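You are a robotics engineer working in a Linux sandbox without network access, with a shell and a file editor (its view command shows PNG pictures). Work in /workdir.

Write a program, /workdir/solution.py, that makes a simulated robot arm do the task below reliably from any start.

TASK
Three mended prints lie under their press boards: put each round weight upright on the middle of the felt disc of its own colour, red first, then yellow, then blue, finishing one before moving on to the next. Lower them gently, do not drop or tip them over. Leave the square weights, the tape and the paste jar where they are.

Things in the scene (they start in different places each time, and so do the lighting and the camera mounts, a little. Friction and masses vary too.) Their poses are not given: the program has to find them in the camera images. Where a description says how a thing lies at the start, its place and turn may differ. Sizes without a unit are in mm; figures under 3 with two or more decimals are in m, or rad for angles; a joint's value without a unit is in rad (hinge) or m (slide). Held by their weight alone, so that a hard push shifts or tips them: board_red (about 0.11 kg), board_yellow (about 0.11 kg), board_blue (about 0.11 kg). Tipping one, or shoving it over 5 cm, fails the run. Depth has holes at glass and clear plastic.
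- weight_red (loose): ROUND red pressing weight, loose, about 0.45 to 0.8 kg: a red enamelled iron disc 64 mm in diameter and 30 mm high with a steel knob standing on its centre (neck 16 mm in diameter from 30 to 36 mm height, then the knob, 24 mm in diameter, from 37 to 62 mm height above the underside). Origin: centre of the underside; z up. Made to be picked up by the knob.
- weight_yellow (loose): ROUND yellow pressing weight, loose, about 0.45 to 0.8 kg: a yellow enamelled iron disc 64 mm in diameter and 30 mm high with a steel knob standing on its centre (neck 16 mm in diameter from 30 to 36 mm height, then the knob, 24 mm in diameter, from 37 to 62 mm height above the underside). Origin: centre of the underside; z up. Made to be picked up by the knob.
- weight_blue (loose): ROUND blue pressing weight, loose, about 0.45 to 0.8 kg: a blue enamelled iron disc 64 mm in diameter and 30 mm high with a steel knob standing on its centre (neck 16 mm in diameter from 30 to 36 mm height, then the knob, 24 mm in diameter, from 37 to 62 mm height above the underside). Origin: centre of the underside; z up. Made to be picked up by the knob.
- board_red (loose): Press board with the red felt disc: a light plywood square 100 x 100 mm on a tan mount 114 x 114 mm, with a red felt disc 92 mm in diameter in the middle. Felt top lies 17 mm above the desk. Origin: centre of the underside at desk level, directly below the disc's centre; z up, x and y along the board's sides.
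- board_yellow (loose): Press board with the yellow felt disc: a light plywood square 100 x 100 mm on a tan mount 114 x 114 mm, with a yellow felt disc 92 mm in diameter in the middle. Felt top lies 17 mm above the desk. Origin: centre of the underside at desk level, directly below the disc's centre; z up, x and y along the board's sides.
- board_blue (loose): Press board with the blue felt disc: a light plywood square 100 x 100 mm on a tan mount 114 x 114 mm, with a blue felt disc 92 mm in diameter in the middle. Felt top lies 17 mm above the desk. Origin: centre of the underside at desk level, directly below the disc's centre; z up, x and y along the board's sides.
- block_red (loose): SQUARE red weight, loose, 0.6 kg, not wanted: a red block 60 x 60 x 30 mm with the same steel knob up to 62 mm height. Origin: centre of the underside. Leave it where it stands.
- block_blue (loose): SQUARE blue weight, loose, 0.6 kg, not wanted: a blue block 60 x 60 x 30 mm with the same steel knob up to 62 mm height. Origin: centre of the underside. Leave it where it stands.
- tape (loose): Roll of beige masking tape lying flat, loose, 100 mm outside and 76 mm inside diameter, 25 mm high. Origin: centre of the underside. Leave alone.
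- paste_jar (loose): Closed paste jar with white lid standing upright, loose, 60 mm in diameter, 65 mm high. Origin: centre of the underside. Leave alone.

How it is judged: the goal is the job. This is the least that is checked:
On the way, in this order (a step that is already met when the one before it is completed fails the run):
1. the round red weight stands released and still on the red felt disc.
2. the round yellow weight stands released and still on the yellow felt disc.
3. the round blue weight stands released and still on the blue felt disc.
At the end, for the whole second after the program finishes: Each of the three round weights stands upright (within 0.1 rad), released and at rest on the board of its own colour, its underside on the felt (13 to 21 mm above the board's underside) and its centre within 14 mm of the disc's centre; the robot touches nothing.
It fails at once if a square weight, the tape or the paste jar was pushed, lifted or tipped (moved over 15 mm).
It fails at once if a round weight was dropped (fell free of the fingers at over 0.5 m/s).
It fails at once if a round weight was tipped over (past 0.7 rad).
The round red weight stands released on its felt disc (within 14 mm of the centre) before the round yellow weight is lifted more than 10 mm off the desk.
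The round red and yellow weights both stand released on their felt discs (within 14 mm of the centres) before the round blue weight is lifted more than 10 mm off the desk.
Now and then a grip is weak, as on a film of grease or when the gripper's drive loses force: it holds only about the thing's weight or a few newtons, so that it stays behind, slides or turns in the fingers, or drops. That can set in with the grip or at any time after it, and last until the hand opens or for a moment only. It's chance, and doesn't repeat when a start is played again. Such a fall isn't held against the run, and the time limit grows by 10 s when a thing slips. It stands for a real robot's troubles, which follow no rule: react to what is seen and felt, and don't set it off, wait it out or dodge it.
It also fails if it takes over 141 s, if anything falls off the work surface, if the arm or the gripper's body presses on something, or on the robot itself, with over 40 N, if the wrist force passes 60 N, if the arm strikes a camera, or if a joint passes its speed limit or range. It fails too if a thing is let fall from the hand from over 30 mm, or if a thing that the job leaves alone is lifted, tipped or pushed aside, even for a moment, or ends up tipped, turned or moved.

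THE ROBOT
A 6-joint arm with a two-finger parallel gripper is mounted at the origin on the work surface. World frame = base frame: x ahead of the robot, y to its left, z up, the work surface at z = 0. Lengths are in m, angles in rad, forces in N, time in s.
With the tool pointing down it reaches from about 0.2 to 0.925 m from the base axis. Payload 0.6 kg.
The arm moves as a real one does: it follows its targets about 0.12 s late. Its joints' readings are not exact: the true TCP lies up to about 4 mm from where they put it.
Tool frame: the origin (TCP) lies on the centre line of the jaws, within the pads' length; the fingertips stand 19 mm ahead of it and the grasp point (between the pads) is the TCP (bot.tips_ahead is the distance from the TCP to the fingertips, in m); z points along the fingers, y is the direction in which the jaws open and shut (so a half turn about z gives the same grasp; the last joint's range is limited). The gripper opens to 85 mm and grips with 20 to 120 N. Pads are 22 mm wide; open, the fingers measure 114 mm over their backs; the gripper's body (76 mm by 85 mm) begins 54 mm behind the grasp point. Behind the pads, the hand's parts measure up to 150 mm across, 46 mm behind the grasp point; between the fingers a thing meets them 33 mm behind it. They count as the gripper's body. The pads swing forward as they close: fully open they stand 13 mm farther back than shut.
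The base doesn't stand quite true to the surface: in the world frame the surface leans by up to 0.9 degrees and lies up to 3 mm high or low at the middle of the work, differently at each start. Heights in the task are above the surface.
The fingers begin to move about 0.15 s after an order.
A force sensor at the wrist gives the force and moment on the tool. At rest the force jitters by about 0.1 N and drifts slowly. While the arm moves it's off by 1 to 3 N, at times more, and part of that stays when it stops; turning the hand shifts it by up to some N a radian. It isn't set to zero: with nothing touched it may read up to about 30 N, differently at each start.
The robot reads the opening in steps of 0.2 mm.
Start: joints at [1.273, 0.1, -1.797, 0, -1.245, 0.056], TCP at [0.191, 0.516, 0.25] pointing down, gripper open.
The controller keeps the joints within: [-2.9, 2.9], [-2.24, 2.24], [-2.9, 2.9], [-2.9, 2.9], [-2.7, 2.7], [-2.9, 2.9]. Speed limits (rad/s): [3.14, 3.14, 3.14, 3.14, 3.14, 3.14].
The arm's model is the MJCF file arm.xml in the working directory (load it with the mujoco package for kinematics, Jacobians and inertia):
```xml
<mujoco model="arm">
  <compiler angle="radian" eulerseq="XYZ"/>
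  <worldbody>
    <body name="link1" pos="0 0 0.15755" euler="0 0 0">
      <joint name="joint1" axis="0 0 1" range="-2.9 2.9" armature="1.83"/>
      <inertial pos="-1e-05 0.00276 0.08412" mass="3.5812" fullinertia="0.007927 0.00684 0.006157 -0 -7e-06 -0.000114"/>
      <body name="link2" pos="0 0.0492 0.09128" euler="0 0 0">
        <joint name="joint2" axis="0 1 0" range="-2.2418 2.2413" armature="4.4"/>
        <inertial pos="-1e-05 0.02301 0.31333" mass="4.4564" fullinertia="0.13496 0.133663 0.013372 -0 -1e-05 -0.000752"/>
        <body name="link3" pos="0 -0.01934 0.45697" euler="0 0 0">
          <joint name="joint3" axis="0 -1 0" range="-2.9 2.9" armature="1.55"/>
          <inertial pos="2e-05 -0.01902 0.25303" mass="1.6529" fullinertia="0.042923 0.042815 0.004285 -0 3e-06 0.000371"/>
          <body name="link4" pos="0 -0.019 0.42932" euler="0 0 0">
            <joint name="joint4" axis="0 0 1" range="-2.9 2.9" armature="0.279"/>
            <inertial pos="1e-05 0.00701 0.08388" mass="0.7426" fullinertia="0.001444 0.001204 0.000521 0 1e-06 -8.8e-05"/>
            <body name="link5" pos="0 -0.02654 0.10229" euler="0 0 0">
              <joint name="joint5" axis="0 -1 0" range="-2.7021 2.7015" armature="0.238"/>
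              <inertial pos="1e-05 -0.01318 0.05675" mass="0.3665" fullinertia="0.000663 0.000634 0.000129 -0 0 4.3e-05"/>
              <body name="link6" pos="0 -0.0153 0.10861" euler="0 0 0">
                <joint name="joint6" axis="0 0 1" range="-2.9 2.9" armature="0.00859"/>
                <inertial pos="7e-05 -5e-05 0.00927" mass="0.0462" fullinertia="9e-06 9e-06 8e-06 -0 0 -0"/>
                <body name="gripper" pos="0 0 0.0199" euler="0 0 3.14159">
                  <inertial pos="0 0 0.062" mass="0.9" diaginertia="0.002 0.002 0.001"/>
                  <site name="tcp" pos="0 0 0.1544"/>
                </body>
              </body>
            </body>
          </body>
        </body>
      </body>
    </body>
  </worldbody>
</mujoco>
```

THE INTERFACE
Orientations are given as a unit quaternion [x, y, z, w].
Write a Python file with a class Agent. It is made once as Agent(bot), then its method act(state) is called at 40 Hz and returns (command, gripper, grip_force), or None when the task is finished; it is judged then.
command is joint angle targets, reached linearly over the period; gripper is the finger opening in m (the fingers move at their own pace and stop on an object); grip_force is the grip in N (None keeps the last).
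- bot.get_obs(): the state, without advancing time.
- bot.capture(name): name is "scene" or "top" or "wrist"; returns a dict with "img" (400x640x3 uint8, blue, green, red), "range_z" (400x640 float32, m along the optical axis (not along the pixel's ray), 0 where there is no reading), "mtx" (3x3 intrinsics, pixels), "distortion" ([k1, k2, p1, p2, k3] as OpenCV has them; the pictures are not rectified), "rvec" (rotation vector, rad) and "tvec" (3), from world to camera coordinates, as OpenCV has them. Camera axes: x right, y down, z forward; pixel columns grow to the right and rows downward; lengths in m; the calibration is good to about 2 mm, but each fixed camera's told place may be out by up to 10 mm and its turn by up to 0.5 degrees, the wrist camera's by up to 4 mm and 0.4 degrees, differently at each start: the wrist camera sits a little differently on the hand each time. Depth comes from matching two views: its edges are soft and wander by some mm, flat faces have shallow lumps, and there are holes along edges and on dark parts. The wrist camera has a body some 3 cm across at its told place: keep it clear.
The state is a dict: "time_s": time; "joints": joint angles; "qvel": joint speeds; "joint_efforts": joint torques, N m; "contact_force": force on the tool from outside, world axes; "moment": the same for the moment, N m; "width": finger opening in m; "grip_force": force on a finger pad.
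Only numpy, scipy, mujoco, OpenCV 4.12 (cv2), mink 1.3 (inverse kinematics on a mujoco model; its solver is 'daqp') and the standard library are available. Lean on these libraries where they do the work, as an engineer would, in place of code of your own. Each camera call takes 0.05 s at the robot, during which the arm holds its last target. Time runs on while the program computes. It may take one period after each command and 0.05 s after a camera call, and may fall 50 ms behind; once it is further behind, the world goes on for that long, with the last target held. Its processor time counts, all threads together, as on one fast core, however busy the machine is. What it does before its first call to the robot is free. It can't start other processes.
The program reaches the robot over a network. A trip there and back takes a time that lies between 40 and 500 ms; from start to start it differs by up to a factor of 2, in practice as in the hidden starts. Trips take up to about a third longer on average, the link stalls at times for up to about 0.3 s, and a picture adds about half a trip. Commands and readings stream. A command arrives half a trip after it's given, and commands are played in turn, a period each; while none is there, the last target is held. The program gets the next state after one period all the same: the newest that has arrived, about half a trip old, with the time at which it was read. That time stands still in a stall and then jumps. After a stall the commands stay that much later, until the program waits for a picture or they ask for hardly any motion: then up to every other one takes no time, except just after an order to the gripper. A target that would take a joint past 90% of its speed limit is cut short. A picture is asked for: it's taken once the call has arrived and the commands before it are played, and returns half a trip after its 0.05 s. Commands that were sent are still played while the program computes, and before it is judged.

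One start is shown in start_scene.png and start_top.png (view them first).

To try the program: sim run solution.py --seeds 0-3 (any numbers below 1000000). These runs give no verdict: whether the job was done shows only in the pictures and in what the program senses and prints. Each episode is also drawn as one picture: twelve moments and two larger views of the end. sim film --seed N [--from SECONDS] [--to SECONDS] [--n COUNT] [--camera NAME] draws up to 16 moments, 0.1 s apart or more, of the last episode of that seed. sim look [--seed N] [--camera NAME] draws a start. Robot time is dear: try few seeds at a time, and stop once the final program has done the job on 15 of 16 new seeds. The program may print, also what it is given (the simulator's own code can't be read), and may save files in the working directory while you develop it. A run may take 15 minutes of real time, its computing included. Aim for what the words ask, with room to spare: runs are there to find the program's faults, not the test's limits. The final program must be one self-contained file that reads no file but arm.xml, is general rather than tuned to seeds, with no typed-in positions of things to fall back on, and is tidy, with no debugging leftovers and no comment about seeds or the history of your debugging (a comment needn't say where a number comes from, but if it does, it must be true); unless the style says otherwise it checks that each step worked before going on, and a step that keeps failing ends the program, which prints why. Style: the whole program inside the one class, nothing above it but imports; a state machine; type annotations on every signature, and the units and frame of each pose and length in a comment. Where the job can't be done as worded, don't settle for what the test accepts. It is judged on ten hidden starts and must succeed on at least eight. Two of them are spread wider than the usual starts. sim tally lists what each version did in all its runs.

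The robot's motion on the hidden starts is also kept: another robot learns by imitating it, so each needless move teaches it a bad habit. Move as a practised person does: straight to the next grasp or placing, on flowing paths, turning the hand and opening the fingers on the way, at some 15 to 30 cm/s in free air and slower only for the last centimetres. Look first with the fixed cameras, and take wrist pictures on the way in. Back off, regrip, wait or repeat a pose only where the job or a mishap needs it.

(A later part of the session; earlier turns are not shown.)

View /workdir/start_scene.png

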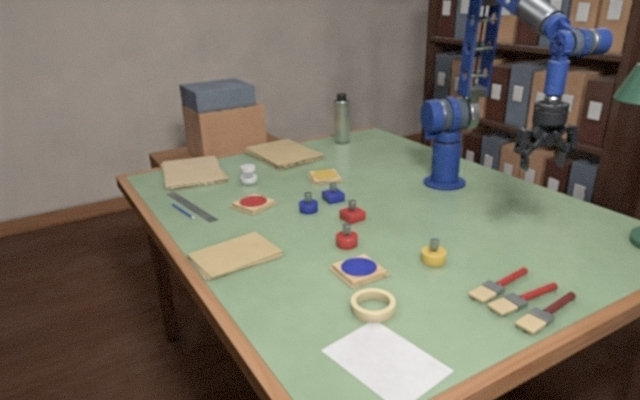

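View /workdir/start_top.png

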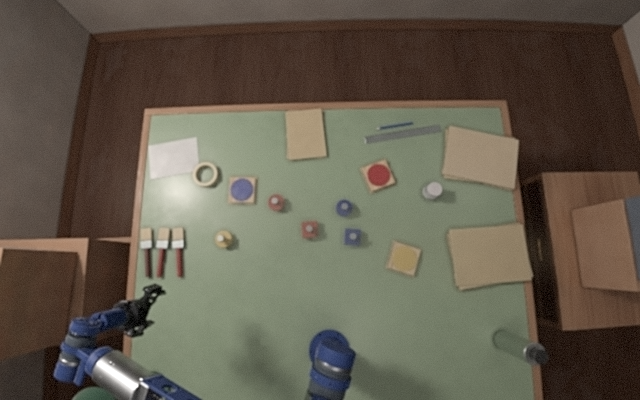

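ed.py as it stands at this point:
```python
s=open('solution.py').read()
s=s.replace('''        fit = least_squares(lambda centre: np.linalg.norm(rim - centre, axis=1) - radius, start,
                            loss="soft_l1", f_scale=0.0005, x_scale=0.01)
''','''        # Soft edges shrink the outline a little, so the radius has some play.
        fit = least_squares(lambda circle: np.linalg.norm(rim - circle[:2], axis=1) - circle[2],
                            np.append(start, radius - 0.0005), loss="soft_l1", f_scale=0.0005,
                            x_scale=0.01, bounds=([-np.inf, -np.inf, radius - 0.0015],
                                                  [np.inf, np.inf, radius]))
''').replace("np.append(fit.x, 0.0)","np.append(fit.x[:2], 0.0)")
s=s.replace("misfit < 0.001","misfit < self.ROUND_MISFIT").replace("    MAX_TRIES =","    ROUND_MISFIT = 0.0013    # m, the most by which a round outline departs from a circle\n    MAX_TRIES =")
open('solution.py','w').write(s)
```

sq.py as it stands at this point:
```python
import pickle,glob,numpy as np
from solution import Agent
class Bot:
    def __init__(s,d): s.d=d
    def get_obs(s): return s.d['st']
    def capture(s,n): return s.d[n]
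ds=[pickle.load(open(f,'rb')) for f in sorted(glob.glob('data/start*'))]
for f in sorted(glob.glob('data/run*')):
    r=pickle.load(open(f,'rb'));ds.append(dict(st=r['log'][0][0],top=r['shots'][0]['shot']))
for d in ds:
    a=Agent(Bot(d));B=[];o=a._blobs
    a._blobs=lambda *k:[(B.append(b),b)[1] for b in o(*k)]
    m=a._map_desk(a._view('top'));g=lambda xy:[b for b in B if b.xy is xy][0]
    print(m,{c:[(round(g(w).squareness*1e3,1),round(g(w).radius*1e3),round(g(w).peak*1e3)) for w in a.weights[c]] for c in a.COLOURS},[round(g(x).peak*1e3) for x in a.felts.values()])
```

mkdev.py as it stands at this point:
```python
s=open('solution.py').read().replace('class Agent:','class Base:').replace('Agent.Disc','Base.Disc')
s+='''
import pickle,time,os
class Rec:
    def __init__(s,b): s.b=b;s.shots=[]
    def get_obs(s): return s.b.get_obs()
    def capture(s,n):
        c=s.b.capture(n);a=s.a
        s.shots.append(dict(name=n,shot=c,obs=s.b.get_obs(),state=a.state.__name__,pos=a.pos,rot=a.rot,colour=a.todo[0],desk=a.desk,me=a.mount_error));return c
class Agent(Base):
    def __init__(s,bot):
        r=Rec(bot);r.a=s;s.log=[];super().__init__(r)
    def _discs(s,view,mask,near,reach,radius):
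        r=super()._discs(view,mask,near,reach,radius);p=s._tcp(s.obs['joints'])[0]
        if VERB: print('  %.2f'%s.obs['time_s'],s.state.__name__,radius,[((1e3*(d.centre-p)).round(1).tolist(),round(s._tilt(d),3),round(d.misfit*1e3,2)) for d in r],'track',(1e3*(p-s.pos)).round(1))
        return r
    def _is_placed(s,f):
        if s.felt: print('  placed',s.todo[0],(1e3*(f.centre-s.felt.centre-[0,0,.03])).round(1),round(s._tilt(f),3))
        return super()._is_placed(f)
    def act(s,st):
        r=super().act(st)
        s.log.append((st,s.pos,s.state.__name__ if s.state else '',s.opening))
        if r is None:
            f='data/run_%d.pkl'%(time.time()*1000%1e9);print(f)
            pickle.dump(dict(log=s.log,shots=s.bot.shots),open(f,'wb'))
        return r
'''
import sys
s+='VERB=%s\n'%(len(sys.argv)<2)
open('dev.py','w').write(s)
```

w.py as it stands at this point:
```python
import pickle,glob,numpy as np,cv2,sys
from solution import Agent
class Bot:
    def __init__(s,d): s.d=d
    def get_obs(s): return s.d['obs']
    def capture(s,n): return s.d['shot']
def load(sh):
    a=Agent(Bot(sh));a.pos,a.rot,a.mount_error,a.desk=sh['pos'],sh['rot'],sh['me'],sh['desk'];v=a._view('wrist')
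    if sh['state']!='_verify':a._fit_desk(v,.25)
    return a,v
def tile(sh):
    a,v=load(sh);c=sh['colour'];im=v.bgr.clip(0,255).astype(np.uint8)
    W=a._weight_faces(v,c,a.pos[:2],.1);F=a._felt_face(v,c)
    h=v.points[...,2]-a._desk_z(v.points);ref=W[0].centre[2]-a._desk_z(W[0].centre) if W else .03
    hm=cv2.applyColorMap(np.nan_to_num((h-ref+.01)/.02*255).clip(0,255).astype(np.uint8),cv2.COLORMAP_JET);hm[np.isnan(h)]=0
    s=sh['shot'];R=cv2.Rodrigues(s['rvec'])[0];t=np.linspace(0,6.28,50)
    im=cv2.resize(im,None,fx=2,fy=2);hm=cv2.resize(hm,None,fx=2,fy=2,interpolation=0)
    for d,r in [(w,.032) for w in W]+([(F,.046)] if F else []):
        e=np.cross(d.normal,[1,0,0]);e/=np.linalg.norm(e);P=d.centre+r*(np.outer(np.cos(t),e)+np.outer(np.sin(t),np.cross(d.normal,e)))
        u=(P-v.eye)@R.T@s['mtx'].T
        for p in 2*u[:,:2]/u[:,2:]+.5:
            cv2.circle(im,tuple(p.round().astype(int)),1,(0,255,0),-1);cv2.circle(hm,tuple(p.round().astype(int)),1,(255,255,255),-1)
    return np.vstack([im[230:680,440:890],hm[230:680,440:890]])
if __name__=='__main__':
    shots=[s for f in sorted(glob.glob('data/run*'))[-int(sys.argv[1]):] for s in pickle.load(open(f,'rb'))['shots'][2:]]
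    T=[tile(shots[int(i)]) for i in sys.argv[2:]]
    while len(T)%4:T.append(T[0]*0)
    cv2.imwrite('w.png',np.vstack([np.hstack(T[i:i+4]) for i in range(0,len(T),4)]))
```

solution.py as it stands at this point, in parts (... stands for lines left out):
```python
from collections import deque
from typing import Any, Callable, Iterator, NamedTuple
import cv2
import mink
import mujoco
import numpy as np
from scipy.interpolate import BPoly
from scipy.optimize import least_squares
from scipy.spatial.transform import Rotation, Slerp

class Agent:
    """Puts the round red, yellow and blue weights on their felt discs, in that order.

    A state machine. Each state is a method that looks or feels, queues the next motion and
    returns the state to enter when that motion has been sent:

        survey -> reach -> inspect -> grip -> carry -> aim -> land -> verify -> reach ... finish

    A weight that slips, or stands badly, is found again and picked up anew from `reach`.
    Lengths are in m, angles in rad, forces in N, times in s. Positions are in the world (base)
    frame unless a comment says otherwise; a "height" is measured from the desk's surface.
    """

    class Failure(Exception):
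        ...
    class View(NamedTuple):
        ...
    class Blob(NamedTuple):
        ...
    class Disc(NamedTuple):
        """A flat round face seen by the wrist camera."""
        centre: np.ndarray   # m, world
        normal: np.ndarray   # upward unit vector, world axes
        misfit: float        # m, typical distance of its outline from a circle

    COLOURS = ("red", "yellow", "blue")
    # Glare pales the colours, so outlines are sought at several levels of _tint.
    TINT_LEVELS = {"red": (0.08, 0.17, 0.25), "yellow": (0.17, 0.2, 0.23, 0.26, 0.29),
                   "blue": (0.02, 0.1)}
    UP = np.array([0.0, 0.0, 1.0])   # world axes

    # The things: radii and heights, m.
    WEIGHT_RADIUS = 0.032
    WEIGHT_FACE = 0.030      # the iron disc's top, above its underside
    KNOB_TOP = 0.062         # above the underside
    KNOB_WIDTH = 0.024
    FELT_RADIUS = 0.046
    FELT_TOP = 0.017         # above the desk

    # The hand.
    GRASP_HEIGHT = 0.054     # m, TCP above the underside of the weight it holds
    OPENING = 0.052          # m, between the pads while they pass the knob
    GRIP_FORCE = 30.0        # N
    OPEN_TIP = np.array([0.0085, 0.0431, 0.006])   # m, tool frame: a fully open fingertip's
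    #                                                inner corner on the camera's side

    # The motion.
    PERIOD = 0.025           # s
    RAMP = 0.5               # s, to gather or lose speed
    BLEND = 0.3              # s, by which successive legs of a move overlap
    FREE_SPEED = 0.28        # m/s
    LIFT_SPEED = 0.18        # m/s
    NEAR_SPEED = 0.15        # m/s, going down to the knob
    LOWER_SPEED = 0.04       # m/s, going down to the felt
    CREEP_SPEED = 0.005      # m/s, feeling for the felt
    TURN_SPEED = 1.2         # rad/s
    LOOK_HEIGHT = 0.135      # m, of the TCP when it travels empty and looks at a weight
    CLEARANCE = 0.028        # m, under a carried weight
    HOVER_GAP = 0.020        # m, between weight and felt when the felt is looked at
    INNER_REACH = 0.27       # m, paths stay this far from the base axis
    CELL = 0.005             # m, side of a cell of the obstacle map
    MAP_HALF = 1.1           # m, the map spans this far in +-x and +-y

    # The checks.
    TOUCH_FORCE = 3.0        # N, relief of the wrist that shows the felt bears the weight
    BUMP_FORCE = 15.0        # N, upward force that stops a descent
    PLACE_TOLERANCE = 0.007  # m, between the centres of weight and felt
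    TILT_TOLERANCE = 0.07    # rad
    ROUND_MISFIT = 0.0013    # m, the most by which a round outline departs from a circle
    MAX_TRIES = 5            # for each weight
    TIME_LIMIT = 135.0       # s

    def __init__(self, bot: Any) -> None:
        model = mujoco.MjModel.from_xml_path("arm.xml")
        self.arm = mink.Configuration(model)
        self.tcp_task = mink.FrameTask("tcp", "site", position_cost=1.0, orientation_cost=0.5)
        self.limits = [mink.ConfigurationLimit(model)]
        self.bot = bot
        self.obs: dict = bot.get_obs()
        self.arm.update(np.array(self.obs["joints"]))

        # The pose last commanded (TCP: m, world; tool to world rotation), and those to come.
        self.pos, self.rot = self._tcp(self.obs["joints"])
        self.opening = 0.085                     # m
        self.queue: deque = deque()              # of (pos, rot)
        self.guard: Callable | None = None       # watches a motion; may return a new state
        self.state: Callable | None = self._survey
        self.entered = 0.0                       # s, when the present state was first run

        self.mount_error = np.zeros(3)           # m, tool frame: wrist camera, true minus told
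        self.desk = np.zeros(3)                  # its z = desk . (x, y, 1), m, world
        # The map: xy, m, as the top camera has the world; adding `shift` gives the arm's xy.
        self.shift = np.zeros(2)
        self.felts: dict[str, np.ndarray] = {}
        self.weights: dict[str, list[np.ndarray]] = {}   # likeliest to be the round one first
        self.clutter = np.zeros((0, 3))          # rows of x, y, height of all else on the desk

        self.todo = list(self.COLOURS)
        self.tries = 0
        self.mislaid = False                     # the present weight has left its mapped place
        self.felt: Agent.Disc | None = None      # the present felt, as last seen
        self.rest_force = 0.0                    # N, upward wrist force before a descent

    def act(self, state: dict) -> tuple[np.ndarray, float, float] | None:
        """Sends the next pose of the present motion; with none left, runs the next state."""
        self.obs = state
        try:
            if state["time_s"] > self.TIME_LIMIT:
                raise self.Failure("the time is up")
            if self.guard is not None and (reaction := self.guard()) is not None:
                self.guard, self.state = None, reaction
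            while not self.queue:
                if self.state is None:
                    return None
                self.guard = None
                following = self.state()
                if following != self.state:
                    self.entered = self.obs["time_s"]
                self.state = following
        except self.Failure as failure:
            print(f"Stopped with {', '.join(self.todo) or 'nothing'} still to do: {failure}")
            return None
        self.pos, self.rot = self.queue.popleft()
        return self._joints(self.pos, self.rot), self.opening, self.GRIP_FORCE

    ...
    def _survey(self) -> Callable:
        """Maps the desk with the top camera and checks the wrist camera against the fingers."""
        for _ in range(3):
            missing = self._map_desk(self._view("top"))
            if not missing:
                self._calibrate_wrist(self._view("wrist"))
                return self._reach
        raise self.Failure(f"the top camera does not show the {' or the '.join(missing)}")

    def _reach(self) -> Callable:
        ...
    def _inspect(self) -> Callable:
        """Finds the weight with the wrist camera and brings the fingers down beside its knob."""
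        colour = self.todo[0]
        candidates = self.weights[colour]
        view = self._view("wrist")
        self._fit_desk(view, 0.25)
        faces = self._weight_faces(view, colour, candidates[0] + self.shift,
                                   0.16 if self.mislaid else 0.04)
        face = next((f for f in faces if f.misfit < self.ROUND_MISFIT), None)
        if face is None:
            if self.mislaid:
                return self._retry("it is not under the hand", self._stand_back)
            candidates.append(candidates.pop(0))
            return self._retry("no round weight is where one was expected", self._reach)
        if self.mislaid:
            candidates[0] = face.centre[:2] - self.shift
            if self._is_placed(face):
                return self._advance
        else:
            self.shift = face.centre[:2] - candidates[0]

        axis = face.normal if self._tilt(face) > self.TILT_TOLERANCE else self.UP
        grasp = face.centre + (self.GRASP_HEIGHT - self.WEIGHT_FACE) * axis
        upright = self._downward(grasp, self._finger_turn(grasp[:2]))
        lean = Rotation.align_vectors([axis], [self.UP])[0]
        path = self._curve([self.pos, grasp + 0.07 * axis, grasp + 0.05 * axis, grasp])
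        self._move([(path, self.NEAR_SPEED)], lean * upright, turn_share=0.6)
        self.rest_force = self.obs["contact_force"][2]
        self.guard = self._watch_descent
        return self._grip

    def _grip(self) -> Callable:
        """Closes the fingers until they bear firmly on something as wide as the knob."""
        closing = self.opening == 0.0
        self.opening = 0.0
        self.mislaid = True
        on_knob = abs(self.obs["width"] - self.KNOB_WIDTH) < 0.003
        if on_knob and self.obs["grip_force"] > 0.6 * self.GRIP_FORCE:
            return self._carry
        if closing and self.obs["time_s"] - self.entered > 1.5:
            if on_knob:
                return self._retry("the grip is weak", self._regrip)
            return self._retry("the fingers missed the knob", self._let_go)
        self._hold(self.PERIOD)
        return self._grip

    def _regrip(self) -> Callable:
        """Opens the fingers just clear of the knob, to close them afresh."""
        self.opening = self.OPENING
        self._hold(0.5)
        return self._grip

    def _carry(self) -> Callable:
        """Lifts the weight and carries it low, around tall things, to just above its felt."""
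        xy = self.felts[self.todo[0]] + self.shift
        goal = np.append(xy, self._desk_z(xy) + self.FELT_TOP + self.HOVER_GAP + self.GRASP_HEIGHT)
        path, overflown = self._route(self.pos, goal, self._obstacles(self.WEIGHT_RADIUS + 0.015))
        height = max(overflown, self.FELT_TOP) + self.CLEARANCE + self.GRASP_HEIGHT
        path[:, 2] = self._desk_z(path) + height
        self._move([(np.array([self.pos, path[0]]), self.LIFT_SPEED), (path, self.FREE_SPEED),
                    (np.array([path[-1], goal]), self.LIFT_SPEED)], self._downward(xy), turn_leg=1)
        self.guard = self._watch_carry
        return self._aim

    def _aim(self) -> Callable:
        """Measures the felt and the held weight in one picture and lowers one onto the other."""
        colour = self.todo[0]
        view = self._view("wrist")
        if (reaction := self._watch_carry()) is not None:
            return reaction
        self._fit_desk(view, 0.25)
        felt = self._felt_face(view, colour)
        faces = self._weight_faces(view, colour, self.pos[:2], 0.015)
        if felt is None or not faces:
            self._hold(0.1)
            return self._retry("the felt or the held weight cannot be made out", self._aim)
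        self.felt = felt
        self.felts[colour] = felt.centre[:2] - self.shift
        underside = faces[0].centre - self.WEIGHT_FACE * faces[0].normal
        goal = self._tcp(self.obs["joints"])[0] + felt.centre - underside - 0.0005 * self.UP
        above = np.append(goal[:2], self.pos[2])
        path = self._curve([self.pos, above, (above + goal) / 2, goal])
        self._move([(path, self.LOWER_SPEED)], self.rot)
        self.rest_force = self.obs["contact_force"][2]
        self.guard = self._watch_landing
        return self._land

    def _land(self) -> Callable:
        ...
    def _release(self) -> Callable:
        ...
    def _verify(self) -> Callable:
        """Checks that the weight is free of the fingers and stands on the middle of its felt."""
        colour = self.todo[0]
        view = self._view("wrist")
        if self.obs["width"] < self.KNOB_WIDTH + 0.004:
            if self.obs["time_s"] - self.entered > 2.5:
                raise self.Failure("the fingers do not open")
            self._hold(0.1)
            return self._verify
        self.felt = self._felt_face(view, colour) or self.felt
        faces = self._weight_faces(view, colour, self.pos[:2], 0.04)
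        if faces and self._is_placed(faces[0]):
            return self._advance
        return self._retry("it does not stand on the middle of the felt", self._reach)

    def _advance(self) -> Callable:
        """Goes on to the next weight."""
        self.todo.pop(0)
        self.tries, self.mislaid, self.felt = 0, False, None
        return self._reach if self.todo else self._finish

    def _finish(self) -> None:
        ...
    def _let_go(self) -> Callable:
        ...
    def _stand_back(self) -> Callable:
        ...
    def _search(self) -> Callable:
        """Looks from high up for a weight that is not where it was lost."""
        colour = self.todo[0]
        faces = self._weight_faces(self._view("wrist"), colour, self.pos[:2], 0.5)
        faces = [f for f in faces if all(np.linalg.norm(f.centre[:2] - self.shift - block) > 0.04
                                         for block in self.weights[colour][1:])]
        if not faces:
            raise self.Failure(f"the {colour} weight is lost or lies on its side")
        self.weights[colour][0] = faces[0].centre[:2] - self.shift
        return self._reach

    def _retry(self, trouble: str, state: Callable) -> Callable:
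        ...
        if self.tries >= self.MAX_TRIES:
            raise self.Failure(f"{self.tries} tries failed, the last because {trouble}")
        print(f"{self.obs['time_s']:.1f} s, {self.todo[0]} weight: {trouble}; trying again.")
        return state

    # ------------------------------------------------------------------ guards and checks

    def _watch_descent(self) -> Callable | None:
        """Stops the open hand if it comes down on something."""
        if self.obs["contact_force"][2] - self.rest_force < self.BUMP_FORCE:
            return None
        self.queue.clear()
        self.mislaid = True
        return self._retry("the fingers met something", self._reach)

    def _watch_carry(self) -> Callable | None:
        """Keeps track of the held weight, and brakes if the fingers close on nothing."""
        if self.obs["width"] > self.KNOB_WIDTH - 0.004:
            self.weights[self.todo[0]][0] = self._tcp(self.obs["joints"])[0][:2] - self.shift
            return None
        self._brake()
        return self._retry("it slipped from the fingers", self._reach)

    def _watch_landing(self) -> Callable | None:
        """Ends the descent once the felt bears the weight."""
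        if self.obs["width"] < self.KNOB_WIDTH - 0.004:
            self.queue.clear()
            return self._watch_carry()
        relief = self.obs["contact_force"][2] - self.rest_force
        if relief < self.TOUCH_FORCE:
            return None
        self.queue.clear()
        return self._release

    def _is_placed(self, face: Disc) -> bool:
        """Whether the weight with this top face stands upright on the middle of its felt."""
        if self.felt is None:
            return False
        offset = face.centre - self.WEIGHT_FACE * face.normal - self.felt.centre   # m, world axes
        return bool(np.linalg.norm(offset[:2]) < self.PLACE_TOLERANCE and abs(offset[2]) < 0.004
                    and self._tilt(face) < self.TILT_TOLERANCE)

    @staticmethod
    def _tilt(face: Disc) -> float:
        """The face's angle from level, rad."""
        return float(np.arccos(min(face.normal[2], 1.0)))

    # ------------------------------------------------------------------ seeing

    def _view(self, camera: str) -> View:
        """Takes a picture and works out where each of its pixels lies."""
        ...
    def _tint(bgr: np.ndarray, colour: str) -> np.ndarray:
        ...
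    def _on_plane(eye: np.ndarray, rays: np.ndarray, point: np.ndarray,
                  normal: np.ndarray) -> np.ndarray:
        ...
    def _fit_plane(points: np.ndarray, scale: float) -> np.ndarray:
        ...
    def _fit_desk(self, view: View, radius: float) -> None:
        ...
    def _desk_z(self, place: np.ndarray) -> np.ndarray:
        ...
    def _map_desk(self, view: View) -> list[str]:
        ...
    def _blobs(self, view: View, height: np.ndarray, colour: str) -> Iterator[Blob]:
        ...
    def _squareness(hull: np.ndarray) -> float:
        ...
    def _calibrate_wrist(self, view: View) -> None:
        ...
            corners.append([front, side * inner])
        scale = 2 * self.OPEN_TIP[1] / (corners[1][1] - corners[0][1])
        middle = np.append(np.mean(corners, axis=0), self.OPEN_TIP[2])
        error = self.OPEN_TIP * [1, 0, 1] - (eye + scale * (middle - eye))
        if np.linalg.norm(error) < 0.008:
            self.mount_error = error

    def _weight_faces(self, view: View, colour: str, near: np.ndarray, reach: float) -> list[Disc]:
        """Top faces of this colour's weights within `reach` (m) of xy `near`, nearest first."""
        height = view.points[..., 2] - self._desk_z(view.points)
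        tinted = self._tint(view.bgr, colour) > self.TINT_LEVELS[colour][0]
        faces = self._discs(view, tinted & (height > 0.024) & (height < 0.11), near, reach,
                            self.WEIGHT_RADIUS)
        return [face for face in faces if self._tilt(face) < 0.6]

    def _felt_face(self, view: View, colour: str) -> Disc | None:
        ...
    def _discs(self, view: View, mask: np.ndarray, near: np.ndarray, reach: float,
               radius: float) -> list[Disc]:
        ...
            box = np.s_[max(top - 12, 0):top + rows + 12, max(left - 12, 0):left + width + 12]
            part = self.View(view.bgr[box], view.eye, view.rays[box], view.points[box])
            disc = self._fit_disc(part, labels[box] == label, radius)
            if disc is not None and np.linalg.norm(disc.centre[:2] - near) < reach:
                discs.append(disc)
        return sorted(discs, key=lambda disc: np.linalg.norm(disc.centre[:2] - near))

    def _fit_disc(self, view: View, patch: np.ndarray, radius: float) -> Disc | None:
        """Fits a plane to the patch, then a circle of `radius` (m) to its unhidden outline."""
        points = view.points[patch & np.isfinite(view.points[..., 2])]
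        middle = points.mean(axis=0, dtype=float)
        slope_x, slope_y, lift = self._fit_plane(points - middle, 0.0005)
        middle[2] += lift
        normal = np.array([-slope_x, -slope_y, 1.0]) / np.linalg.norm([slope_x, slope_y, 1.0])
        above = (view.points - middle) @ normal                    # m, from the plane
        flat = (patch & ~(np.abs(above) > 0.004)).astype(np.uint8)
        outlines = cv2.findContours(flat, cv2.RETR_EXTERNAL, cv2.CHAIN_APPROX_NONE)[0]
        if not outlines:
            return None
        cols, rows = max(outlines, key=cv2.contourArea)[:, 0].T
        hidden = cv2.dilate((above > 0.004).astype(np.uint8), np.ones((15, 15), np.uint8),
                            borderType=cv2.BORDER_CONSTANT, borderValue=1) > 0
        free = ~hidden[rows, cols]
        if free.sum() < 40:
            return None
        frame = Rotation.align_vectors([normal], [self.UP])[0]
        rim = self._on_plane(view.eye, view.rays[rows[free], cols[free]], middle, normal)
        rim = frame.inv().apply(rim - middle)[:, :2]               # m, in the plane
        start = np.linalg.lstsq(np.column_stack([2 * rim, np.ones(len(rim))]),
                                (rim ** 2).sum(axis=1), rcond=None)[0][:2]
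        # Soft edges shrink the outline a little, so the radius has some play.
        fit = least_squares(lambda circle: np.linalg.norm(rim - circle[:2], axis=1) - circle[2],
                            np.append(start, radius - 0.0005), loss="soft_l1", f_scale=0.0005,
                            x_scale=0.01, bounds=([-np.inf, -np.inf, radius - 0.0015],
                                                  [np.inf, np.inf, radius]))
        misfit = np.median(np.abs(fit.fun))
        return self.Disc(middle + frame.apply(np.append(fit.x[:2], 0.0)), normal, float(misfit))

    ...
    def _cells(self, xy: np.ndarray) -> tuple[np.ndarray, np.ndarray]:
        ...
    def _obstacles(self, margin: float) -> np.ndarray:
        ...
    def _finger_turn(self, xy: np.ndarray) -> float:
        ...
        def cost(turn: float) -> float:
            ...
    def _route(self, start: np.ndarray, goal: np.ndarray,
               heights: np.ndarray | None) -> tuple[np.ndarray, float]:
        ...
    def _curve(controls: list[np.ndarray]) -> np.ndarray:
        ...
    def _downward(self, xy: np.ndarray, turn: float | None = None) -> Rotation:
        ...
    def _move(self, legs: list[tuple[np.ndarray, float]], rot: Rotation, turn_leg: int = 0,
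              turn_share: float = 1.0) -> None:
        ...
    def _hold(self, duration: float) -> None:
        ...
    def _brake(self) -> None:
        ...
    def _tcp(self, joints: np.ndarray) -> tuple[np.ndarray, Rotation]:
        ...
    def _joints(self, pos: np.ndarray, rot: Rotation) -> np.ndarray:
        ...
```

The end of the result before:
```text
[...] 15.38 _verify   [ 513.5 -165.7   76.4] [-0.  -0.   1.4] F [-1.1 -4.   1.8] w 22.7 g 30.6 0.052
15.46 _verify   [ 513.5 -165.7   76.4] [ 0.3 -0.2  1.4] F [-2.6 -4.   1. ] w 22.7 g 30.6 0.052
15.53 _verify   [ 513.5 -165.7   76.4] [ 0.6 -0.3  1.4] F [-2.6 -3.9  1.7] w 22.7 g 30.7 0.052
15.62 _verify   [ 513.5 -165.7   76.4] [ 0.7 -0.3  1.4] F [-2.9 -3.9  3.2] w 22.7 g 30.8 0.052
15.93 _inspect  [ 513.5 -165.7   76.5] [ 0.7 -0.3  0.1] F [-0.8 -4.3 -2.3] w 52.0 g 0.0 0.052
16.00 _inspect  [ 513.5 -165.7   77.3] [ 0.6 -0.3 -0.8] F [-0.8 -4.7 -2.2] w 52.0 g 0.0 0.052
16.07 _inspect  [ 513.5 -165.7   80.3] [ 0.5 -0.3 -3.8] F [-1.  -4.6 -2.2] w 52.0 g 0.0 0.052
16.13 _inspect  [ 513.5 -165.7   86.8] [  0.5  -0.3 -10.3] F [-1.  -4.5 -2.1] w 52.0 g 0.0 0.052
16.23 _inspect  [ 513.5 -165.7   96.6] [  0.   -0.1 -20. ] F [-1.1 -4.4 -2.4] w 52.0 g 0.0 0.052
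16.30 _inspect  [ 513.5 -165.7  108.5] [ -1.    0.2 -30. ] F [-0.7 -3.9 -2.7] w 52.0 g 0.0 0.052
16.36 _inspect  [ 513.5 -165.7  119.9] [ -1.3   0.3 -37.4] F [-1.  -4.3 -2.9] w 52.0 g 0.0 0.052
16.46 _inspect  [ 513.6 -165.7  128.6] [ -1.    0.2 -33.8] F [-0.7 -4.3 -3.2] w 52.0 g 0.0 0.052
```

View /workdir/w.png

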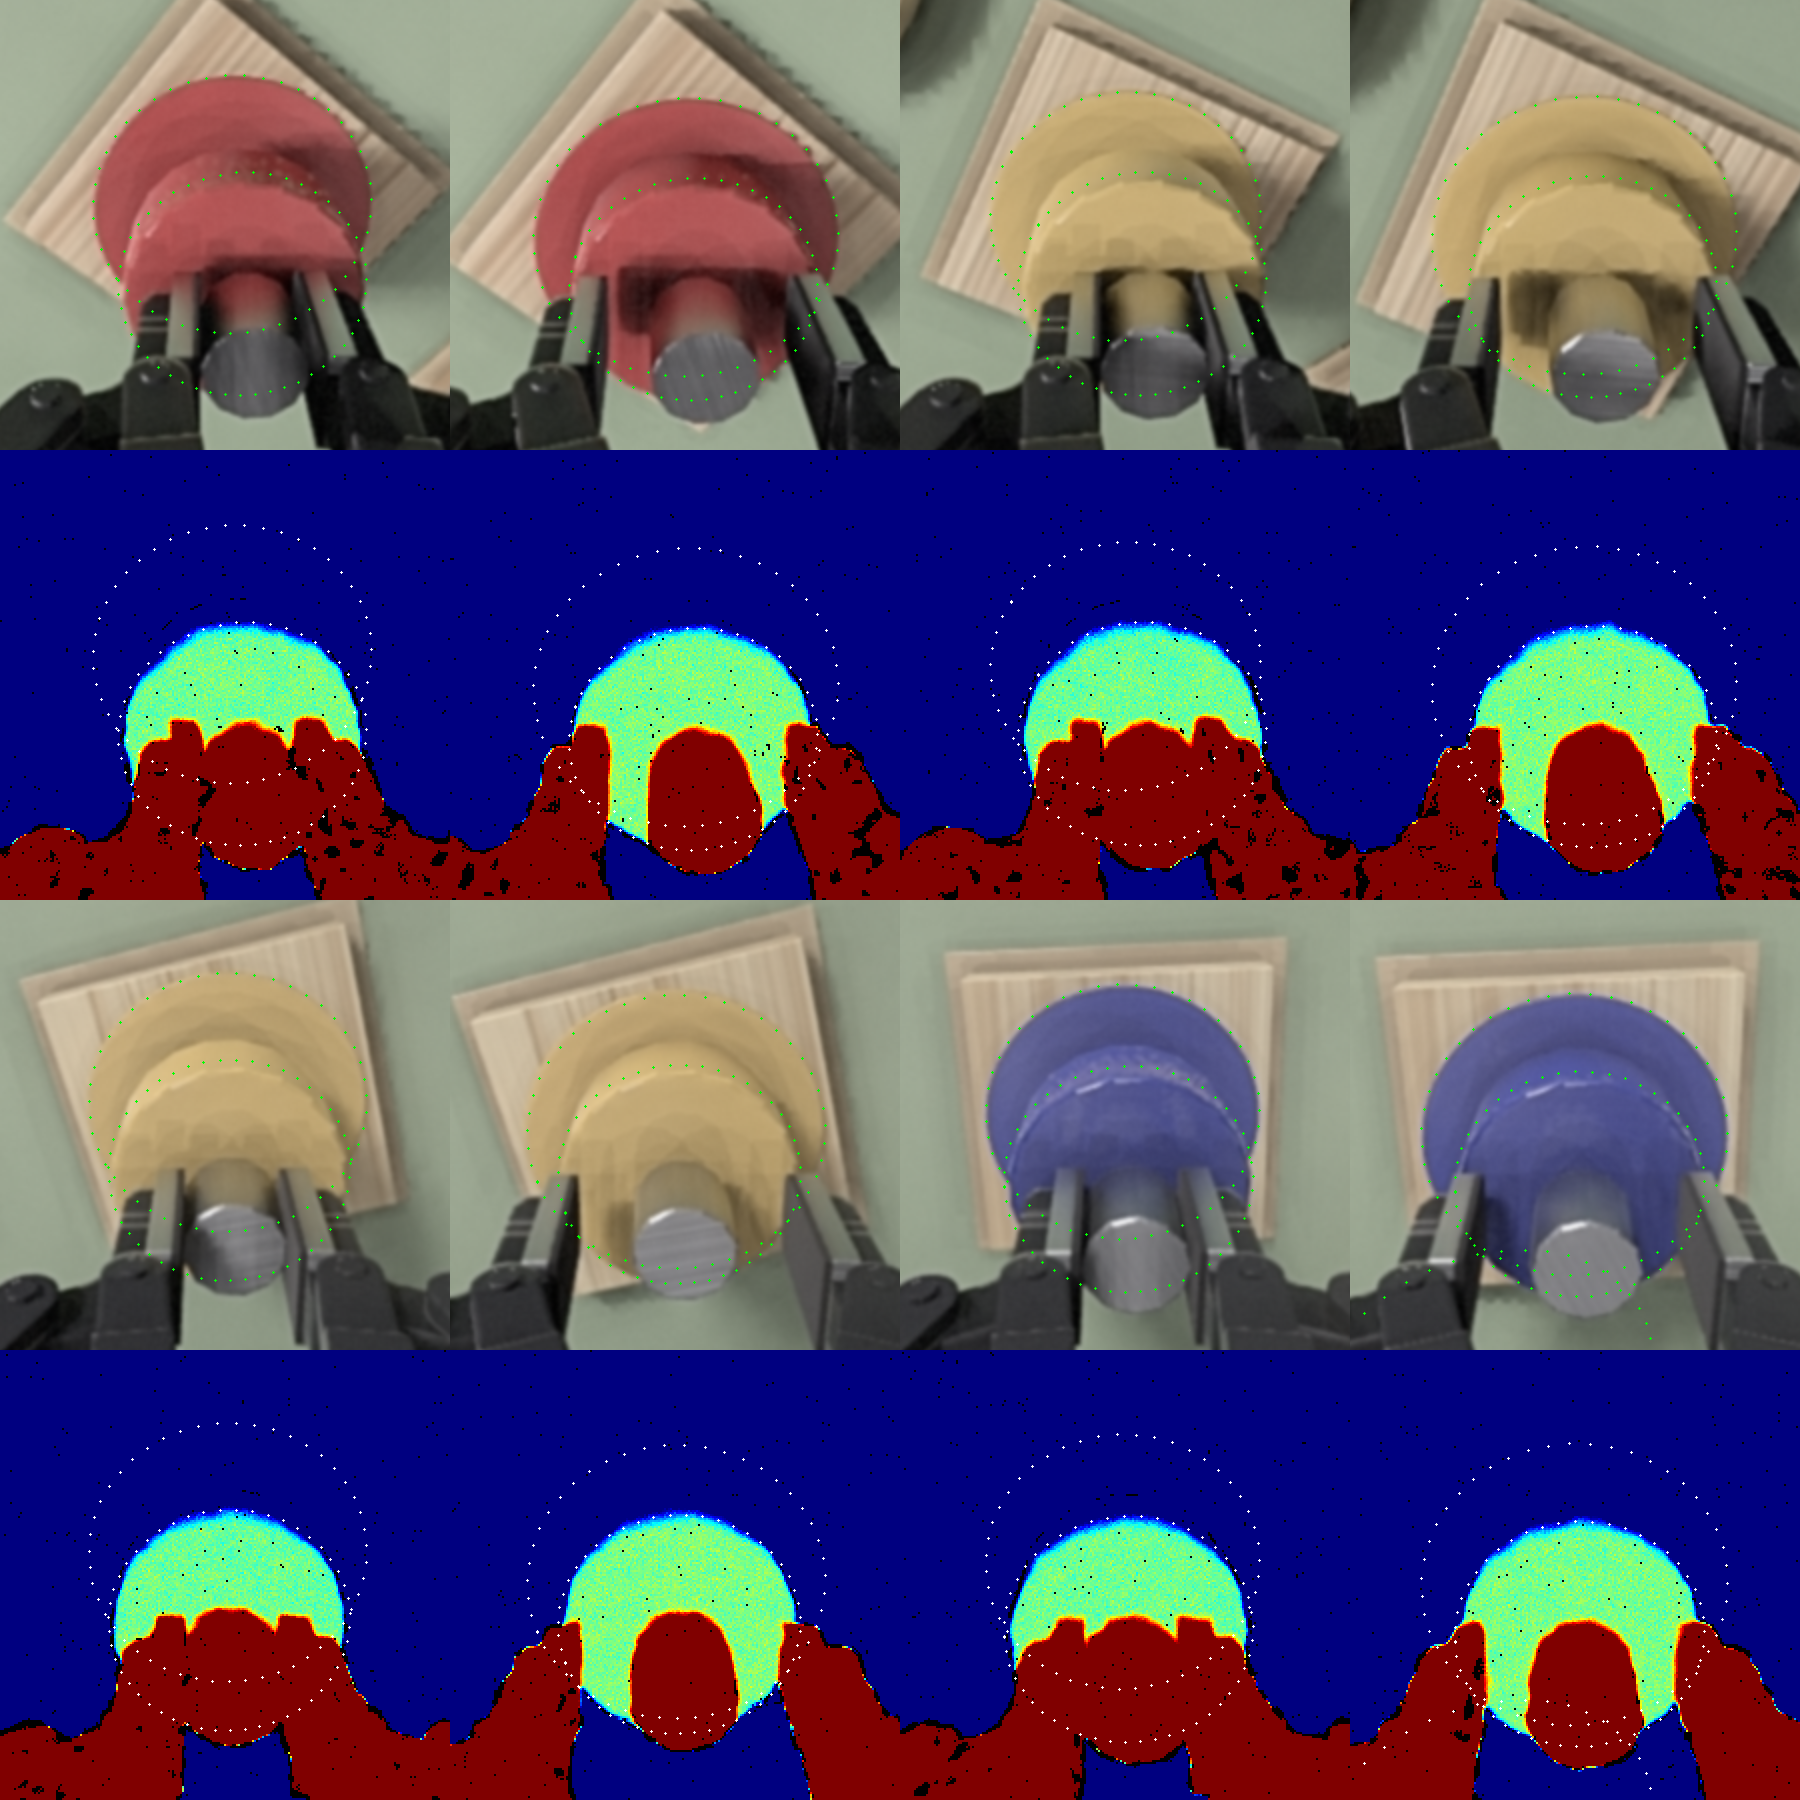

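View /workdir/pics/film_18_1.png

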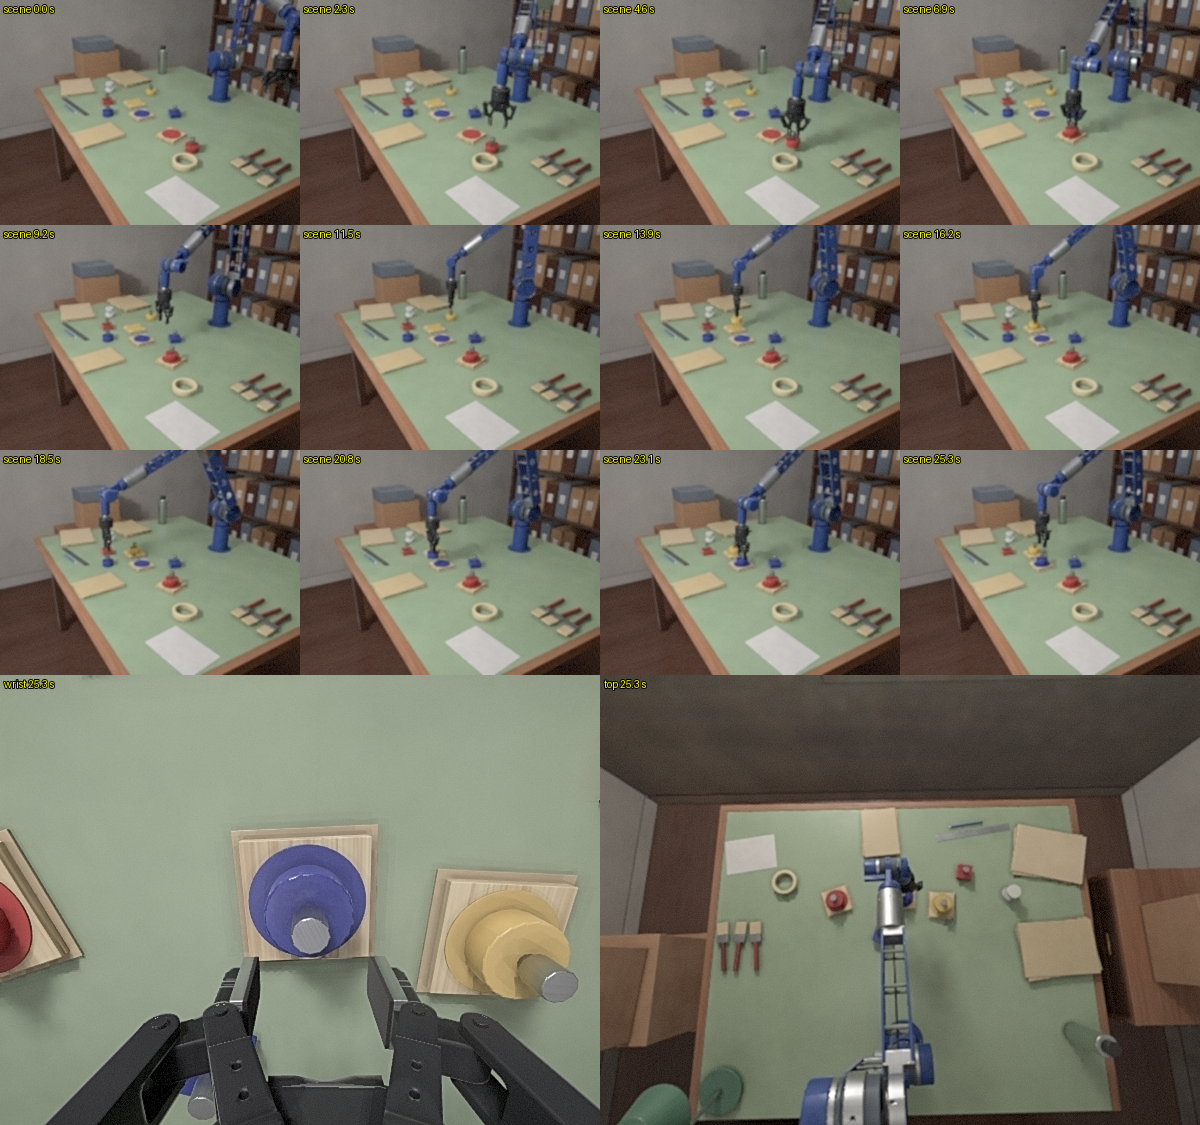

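```bash
cd /workdir; cat > ed.py <<'E'
s=open('solution.py').read()
def rep(a,b):
    global s
    assert s.count(a)==1,(s.count(a),a)
    s=s.replace(a,b)
def between(a,b,new):
    global s
    i=s.index(a);j=s.index(b,i);s=s[:i]+new+s[j:]
rep("survey -> reach -> inspect -> grip -> carry -> aim -> land -> verify -> reach ... finish",
    "survey -> reach -> inspect -> close -> grip -> carry -> aim -> land -> release\n               -> verify -> advance -> reach ... -> finish")
rep('"yellow": (0.17, 0.2,','"yellow": (0.14, 0.17, 0.2,')
rep('''        self.entered = 0.0                       # s, when the present state was first run
''','''        self.last_run: Callable | None = None
        self.entered = 0.0                       # s, when the present state was first run
''')
rep('''                following = self.state()
                if following != self.state:
                    self.entered = self.obs["time_s"]
                self.state = following
''','''                if self.state != self.last_run:
                    self.last_run, self.entered = self.state, self.obs["time_s"]
                self.state = self.state()
''')
rep('''before a descent
''','''before a descent
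        self.landing_z = 0.0                     # m, world, of the TCP when the weight should land
''')
rep("# N, upward force that stops a descent","# N, upward force that stops any descent")
rep("BUMP_FORCE = 15.0 ","BUMP_FORCE = 12.0 ")
between("        faces = self._weight_faces(view, colour, candidates[0]","        if face is None:",
'''        face = self._weight_face(view, colour, candidates[0] + self.shift,
                                 0.16 if self.mislaid else 0.04)
''')
rep('''                return self._advance
        else:
''','''                return self._advance
            if np.linalg.norm(face.centre[:2] - self.pos[:2]) > 0.06:
                return self._retry("it lies too far off for a good look", self._reach)
        else:
''')
rep('''        path = self._curve([self.pos, grasp + 0.07 * axis, grasp + 0.05 * axis, grasp])
''','''        back = (self.pos[2] - grasp[2]) * axis
        path = self._curve([self.pos, grasp + 0.85 * back, grasp + 0.6 * back, grasp])
''')
between("        self.guard = self._watch_descent","    def _carry(",
'''        self.mislaid = True
        self.guard = self._watch_descent
        return self._close

    def _close(self) -> Callable:
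        """Closes the fingers as far as the knob."""
        self.opening = 0.0
        if self.obs["width"] < self.KNOB_WIDTH + 0.003:
            return self._grip
        if self._time_in_state() > 1.5:
            return self._retry("the fingers are blocked", self._let_go)
        self._hold(self.PERIOD)
        return self._close

    def _grip(self) -> Callable:
        """Checks that the fingers bear firmly on the knob."""
        if self._fingers_empty():
            return self._retry("the fingers missed the knob", self._let_go)
        if self.obs["grip_force"] > 0.6 * self.GRIP_FORCE:
            return self._carry
        if self._time_in_state() > 0.3:
            return self._retry("the grip is weak", self._regrip)
        self._hold(self.PERIOD)
        return self._grip

    def _regrip(self) -> Callable:
        """Opens the fingers clear of the knob, to close them afresh."""
        self.opening = self.OPENING
        if self.obs["width"] > self.KNOB_WIDTH + 0.004:
            return self._close
        if self._time_in_state() > 2.5:
            raise self.Failure("the fingers do not open")
        self._hold(self.PERIOD)
        return self._regrip

''')
rep('''        faces = self._weight_faces(view, colour, self.pos[:2], 0.015)
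        if felt is None or not faces:''','''        held = self._weight_face(view, colour, self.pos[:2], 0.02)
        if felt is None or held is None:''')
rep("faces[0].centre - self.WEIGHT_FACE * faces[0].normal","held.centre - self.WEIGHT_FACE * held.normal")
rep(" - underside - 0.0005 * self.UP\n"," - underside\n        self.landing_z = goal[2]\n")
rep('if self.obs["time_s"] - self.entered > 2.5','if self._time_in_state() > 2.5')
rep('''        faces = self._weight_faces(view, colour, self.pos[:2], 0.04)
        if faces and self._is_placed(faces[0]):''','''        face = self._weight_face(view, colour, self.pos[:2], 0.04)
        if face is not None and self._is_placed(face):''')
between('        faces = self._weight_faces(self._view("wrist")','        return self._reach\n\n    def _retry',
'''        face = self._weight_face(self._view("wrist"), colour, self.pos[:2], 0.5)
        if face is None:
            raise self.Failure(f"the {colour} weight is lost or lies on its side")
        self.weights[colour][0] = face.centre[:2] - self.shift
''')
between("    def _watch_descent","    def _is_placed",
'''    def _watch_descent(self) -> Callable | None:
        """Stops the open hand if it comes down on something, else has it close as it arrives."""
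        if self.obs["contact_force"][2] - self.rest_force > self.BUMP_FORCE:
            self.queue.clear()
            return self._retry("the fingers met something", self._let_go)
        if len(self.queue) * self.PERIOD < self.FINGER_LEAD:
            self.opening = 0.0
        return None

    def _watch_carry(self) -> Callable | None:
        """Keeps track of the held weight, and brakes if the fingers close on nothing."""
        if self._fingers_empty():
            self._brake()
            return self._retry("it slipped from the fingers", self._reach)
        self.weights[self.todo[0]][0] = self._tcp(self.obs["joints"])[0][:2] - self.shift
        return None

    def _watch_landing(self) -> Callable | None:
        """Ends the descent once the felt bears the weight."""
        if self._fingers_empty():
            self.queue.clear()
            return self._retry("it slipped from the fingers", self._reach)
        # The force is noisy in motion, so a light touch only counts where the felt is expected.
        at_felt = self._tcp(self.obs["joints"])[0][2] < self.landing_z + 0.002
        relief = self.obs["contact_force"][2] - self.rest_force
        if relief < (self.TOUCH_FORCE if at_felt else self.BUMP_FORCE):
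            return None
        self.queue.clear()
        return self._release

    def _fingers_empty(self) -> bool:
        """Whether the fingers have closed past the knob's width."""
        return self.obs["width"] < self.KNOB_WIDTH - 0.004

    def _time_in_state(self) -> float:
        """For how long (s) the present state has been repeating."""
        return self.obs["time_s"] - self.entered

''')
rep("    GRIP_FORCE = 30.0        # N\n","    GRIP_FORCE = 30.0        # N\n    FINGER_LEAD = 0.22       # s, by which the order to close precedes the hand's arrival\n")
between("    def _weight_faces","    def _fit_disc",
'''    def _weight_face(self, view: View, colour: str, near: np.ndarray, reach: float) -> Disc | None:
        """The top face of this colour's round weight, if within `reach` (m) of xy `near`."""
        z = view.points[..., 2]
        height = z - self._desk_z(view.points)
        raised = (height > 0.024) & (height < 0.11) & (z < self.pos[2] - 0.012)
        tinted = self._tint(view.bgr, colour) > self.TINT_LEVELS[colour][0]
        # Colour parts the weight from things it touches; under glare, height alone has to do.
        for mask in (raised & tinted, raised):
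            for face in self._discs(view, mask, tinted, near, reach, self.WEIGHT_RADIUS):
                on_map = face.centre[:2] - self.shift
                if self._tilt(face) < 0.6 and all(np.linalg.norm(on_map - other) > 0.04
                                                  for other in self.weights[colour][1:]):
                    return face
        return None

    def _felt_face(self, view: View, colour: str) -> Disc | None:
        """The felt of this colour, if it shows under the hand."""
        height = view.points[..., 2] - self._desk_z(view.points)
        level = np.abs(height - self.FELT_TOP) < 0.006
        tint = self._tint(view.bgr, colour)
        faces = []
        for least in self.TINT_LEVELS[colour][::-1]:
            tinted = tint > least
            faces += self._discs(view, level & tinted, tinted, self.pos[:2], 0.05, self.FELT_RADIUS)
            if any(face.misfit < 0.2 * self.ROUND_MISFIT for face in faces):
                break
        return min(faces, key=lambda face: face.misfit, default=None)

    def _discs(self, view: View, mask: np.ndarray, tinted: np.ndarray, near: np.ndarray,
               reach: float, radius: float) -> list[Disc]:
        """The mask's tinted patches that are discs of `radius` (m), largest first.

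        Only those within `reach` (m) of xy `near` count.
        """
        distance = np.hypot(view.points[..., 0] - near[0], view.points[..., 1] - near[1])
        mask = (mask & (distance < reach + 1.5 * radius)).astype(np.uint8)
        mask = cv2.morphologyEx(mask, cv2.MORPH_CLOSE, np.ones((3, 3), np.uint8))
        mask = cv2.morphologyEx(mask, cv2.MORPH_OPEN, np.ones((3, 3), np.uint8))
        _, labels, stats, _ = cv2.connectedComponentsWithStats(mask)
        discs = []
        for label in 1 + np.argsort(-stats[1:, cv2.CC_STAT_AREA]):
            left, top, width, rows, area = stats[label]
            box = np.s_[max(top - 12, 0):top + rows + 12, max(left - 12, 0):left + width + 12]
            patch = labels[box] == label
            if area < 300 or tinted[box][patch].mean() < 0.25:
                continue
            part = self.View(view.bgr[box], view.eye, view.rays[box], view.points[box])
            disc = self._fit_disc(part, patch, radius)
            if (disc is not None and disc.misfit < self.ROUND_MISFIT
                    and np.linalg.norm(disc.centre[:2] - near) < reach):
                discs.append(disc)
        return discs

''')
open('solution.py','w').write(s)
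E
python ed.py
sed -i 's/view,mask,near,reach,radius/view,mask,t,near,reach,radius/' mkdev.py
sed -i 's/W=a._weight_faces(v,c,a.pos\[:2\],.1)/a.weights={c:[0]};W=[w for w in [a._weight_face(v,c,a.pos[:2],.1)] if w]/' w.py
python sq.py | cut -c1-170| awk '{print $1, NF}' | sort | uniq -c; python w.py 2 0 1 2; python mkdev.py q; sim run dev.py --seeds 2-7
```

```text
     18 [] 22
seed 2: ran (30.62 s, 0.12 s of it while the program computed)
  peaks (forces smoothed over 0.04 s; joint_speed as a share of its limit): {'wrist_N': 8.07, 'joint_speed': 0.22}
  printed:
      placed red [ 1.4  1.1 -0.1] 0.004
      placed yellow [ 0.7 -0.4 -0.1] 0.013
      placed blue [ 1.1  0.  -0.2] 0.007
    All three weights stand on their felts.
    data/run_222094349.pkl
seed 3: ran (26.56 s, 0.07 s of it while the program computed)
  peaks (forces smoothed over 0.04 s; joint_speed as a share of its limit): {'wrist_N': 8.71, 'joint_speed': 0.27}
  printed:
      placed red [ 0.6 -0.7  0.1] 0.015
      placed yellow [0.3 0.2 0.1] 0.011
      placed blue [1.  1.1 0. ] 0.006
    All three weights stand on their felts.
    data/run_222089441.pkl
seed 4: ran (29.52 s, 0.18 s of it while the program computed)
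  peaks (forces smoothed over 0.04 s; joint_speed as a share of its limit): {'wrist_N': 8.96, 'joint_speed': 0.2}
  printed:
      placed red [ 1.1 -0.6 -0. ] 0.022
      placed yellow [ 2.  -0.5 -0.2] 0.017
      placed blue [ 1.1  0.6 -0. ] 0.022
    All three weights stand on their felts.
    data/run_222092163.pkl
seed 5: ran (24.6 s, 0.07 s of it while the program computed)
  peaks (forces smoothed over 0.04 s; joint_speed as a share of its limit): {'wrist_N': 8.37, 'joint_speed': 0.21}
  printed:
      placed red [1.1 0.9 0. ] 0.01
      placed yellow [ 1.1 -0.3 -0.1] 0.018
      placed blue [ 1.  -0.3 -0. ] 0.018
    All three weights stand on their felts.
    data/run_222089593.pkl
seed 6: ran (29.19 s, 0.17 s of it while the program computed)
  peaks (forces smoothed over 0.04 s; joint_speed as a share of its limit): {'wrist_N': 8.73, 'joint_speed': 0.24}
  printed:
      placed red [ 0.8 -0.5  0.1] 0.03
      placed yellow [ 1.3  0.3 -0. ] 0.026
      placed blue [ 0.9  0.6 -0. ] 0.022
    All three weights stand on their felts.
    data/run_222121275.pkl
seed 7: ran (32.74 s, 0.07 s of it while the program computed)
  peaks (forces smoothed over 0.04 s; joint_speed as a share of its limit): {'wrist_N': 8.15, 'joint_speed': 0.28}
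  printed:
      placed red [ 0.7 -0.7 -0.2] 0.019
    14.2 s, yellow weight: it slipped from the fingers; trying again.
      placed yellow [ 0.8 -0.3 -0.2] 0.003
      placed blue [ 0.9 -0.2 -0.2] 0.011
    All three weights stand on their felts.
    data/run_222129704.pkl
seed 2 drawn, picture: /workdir/pics/film_24_2.png
seed 3 drawn, picture: /workdir/pics/film_24_3.png
seed 4 drawn, picture: /workdir/pics/film_24_4.png
seed 5 drawn, picture: /workdir/pics/film_24_5.png
seed 6 drawn, picture: /workdir/pics/film_24_6.png
seed 7 drawn, picture: /workdir/pics/film_24_7.png
6 run
```

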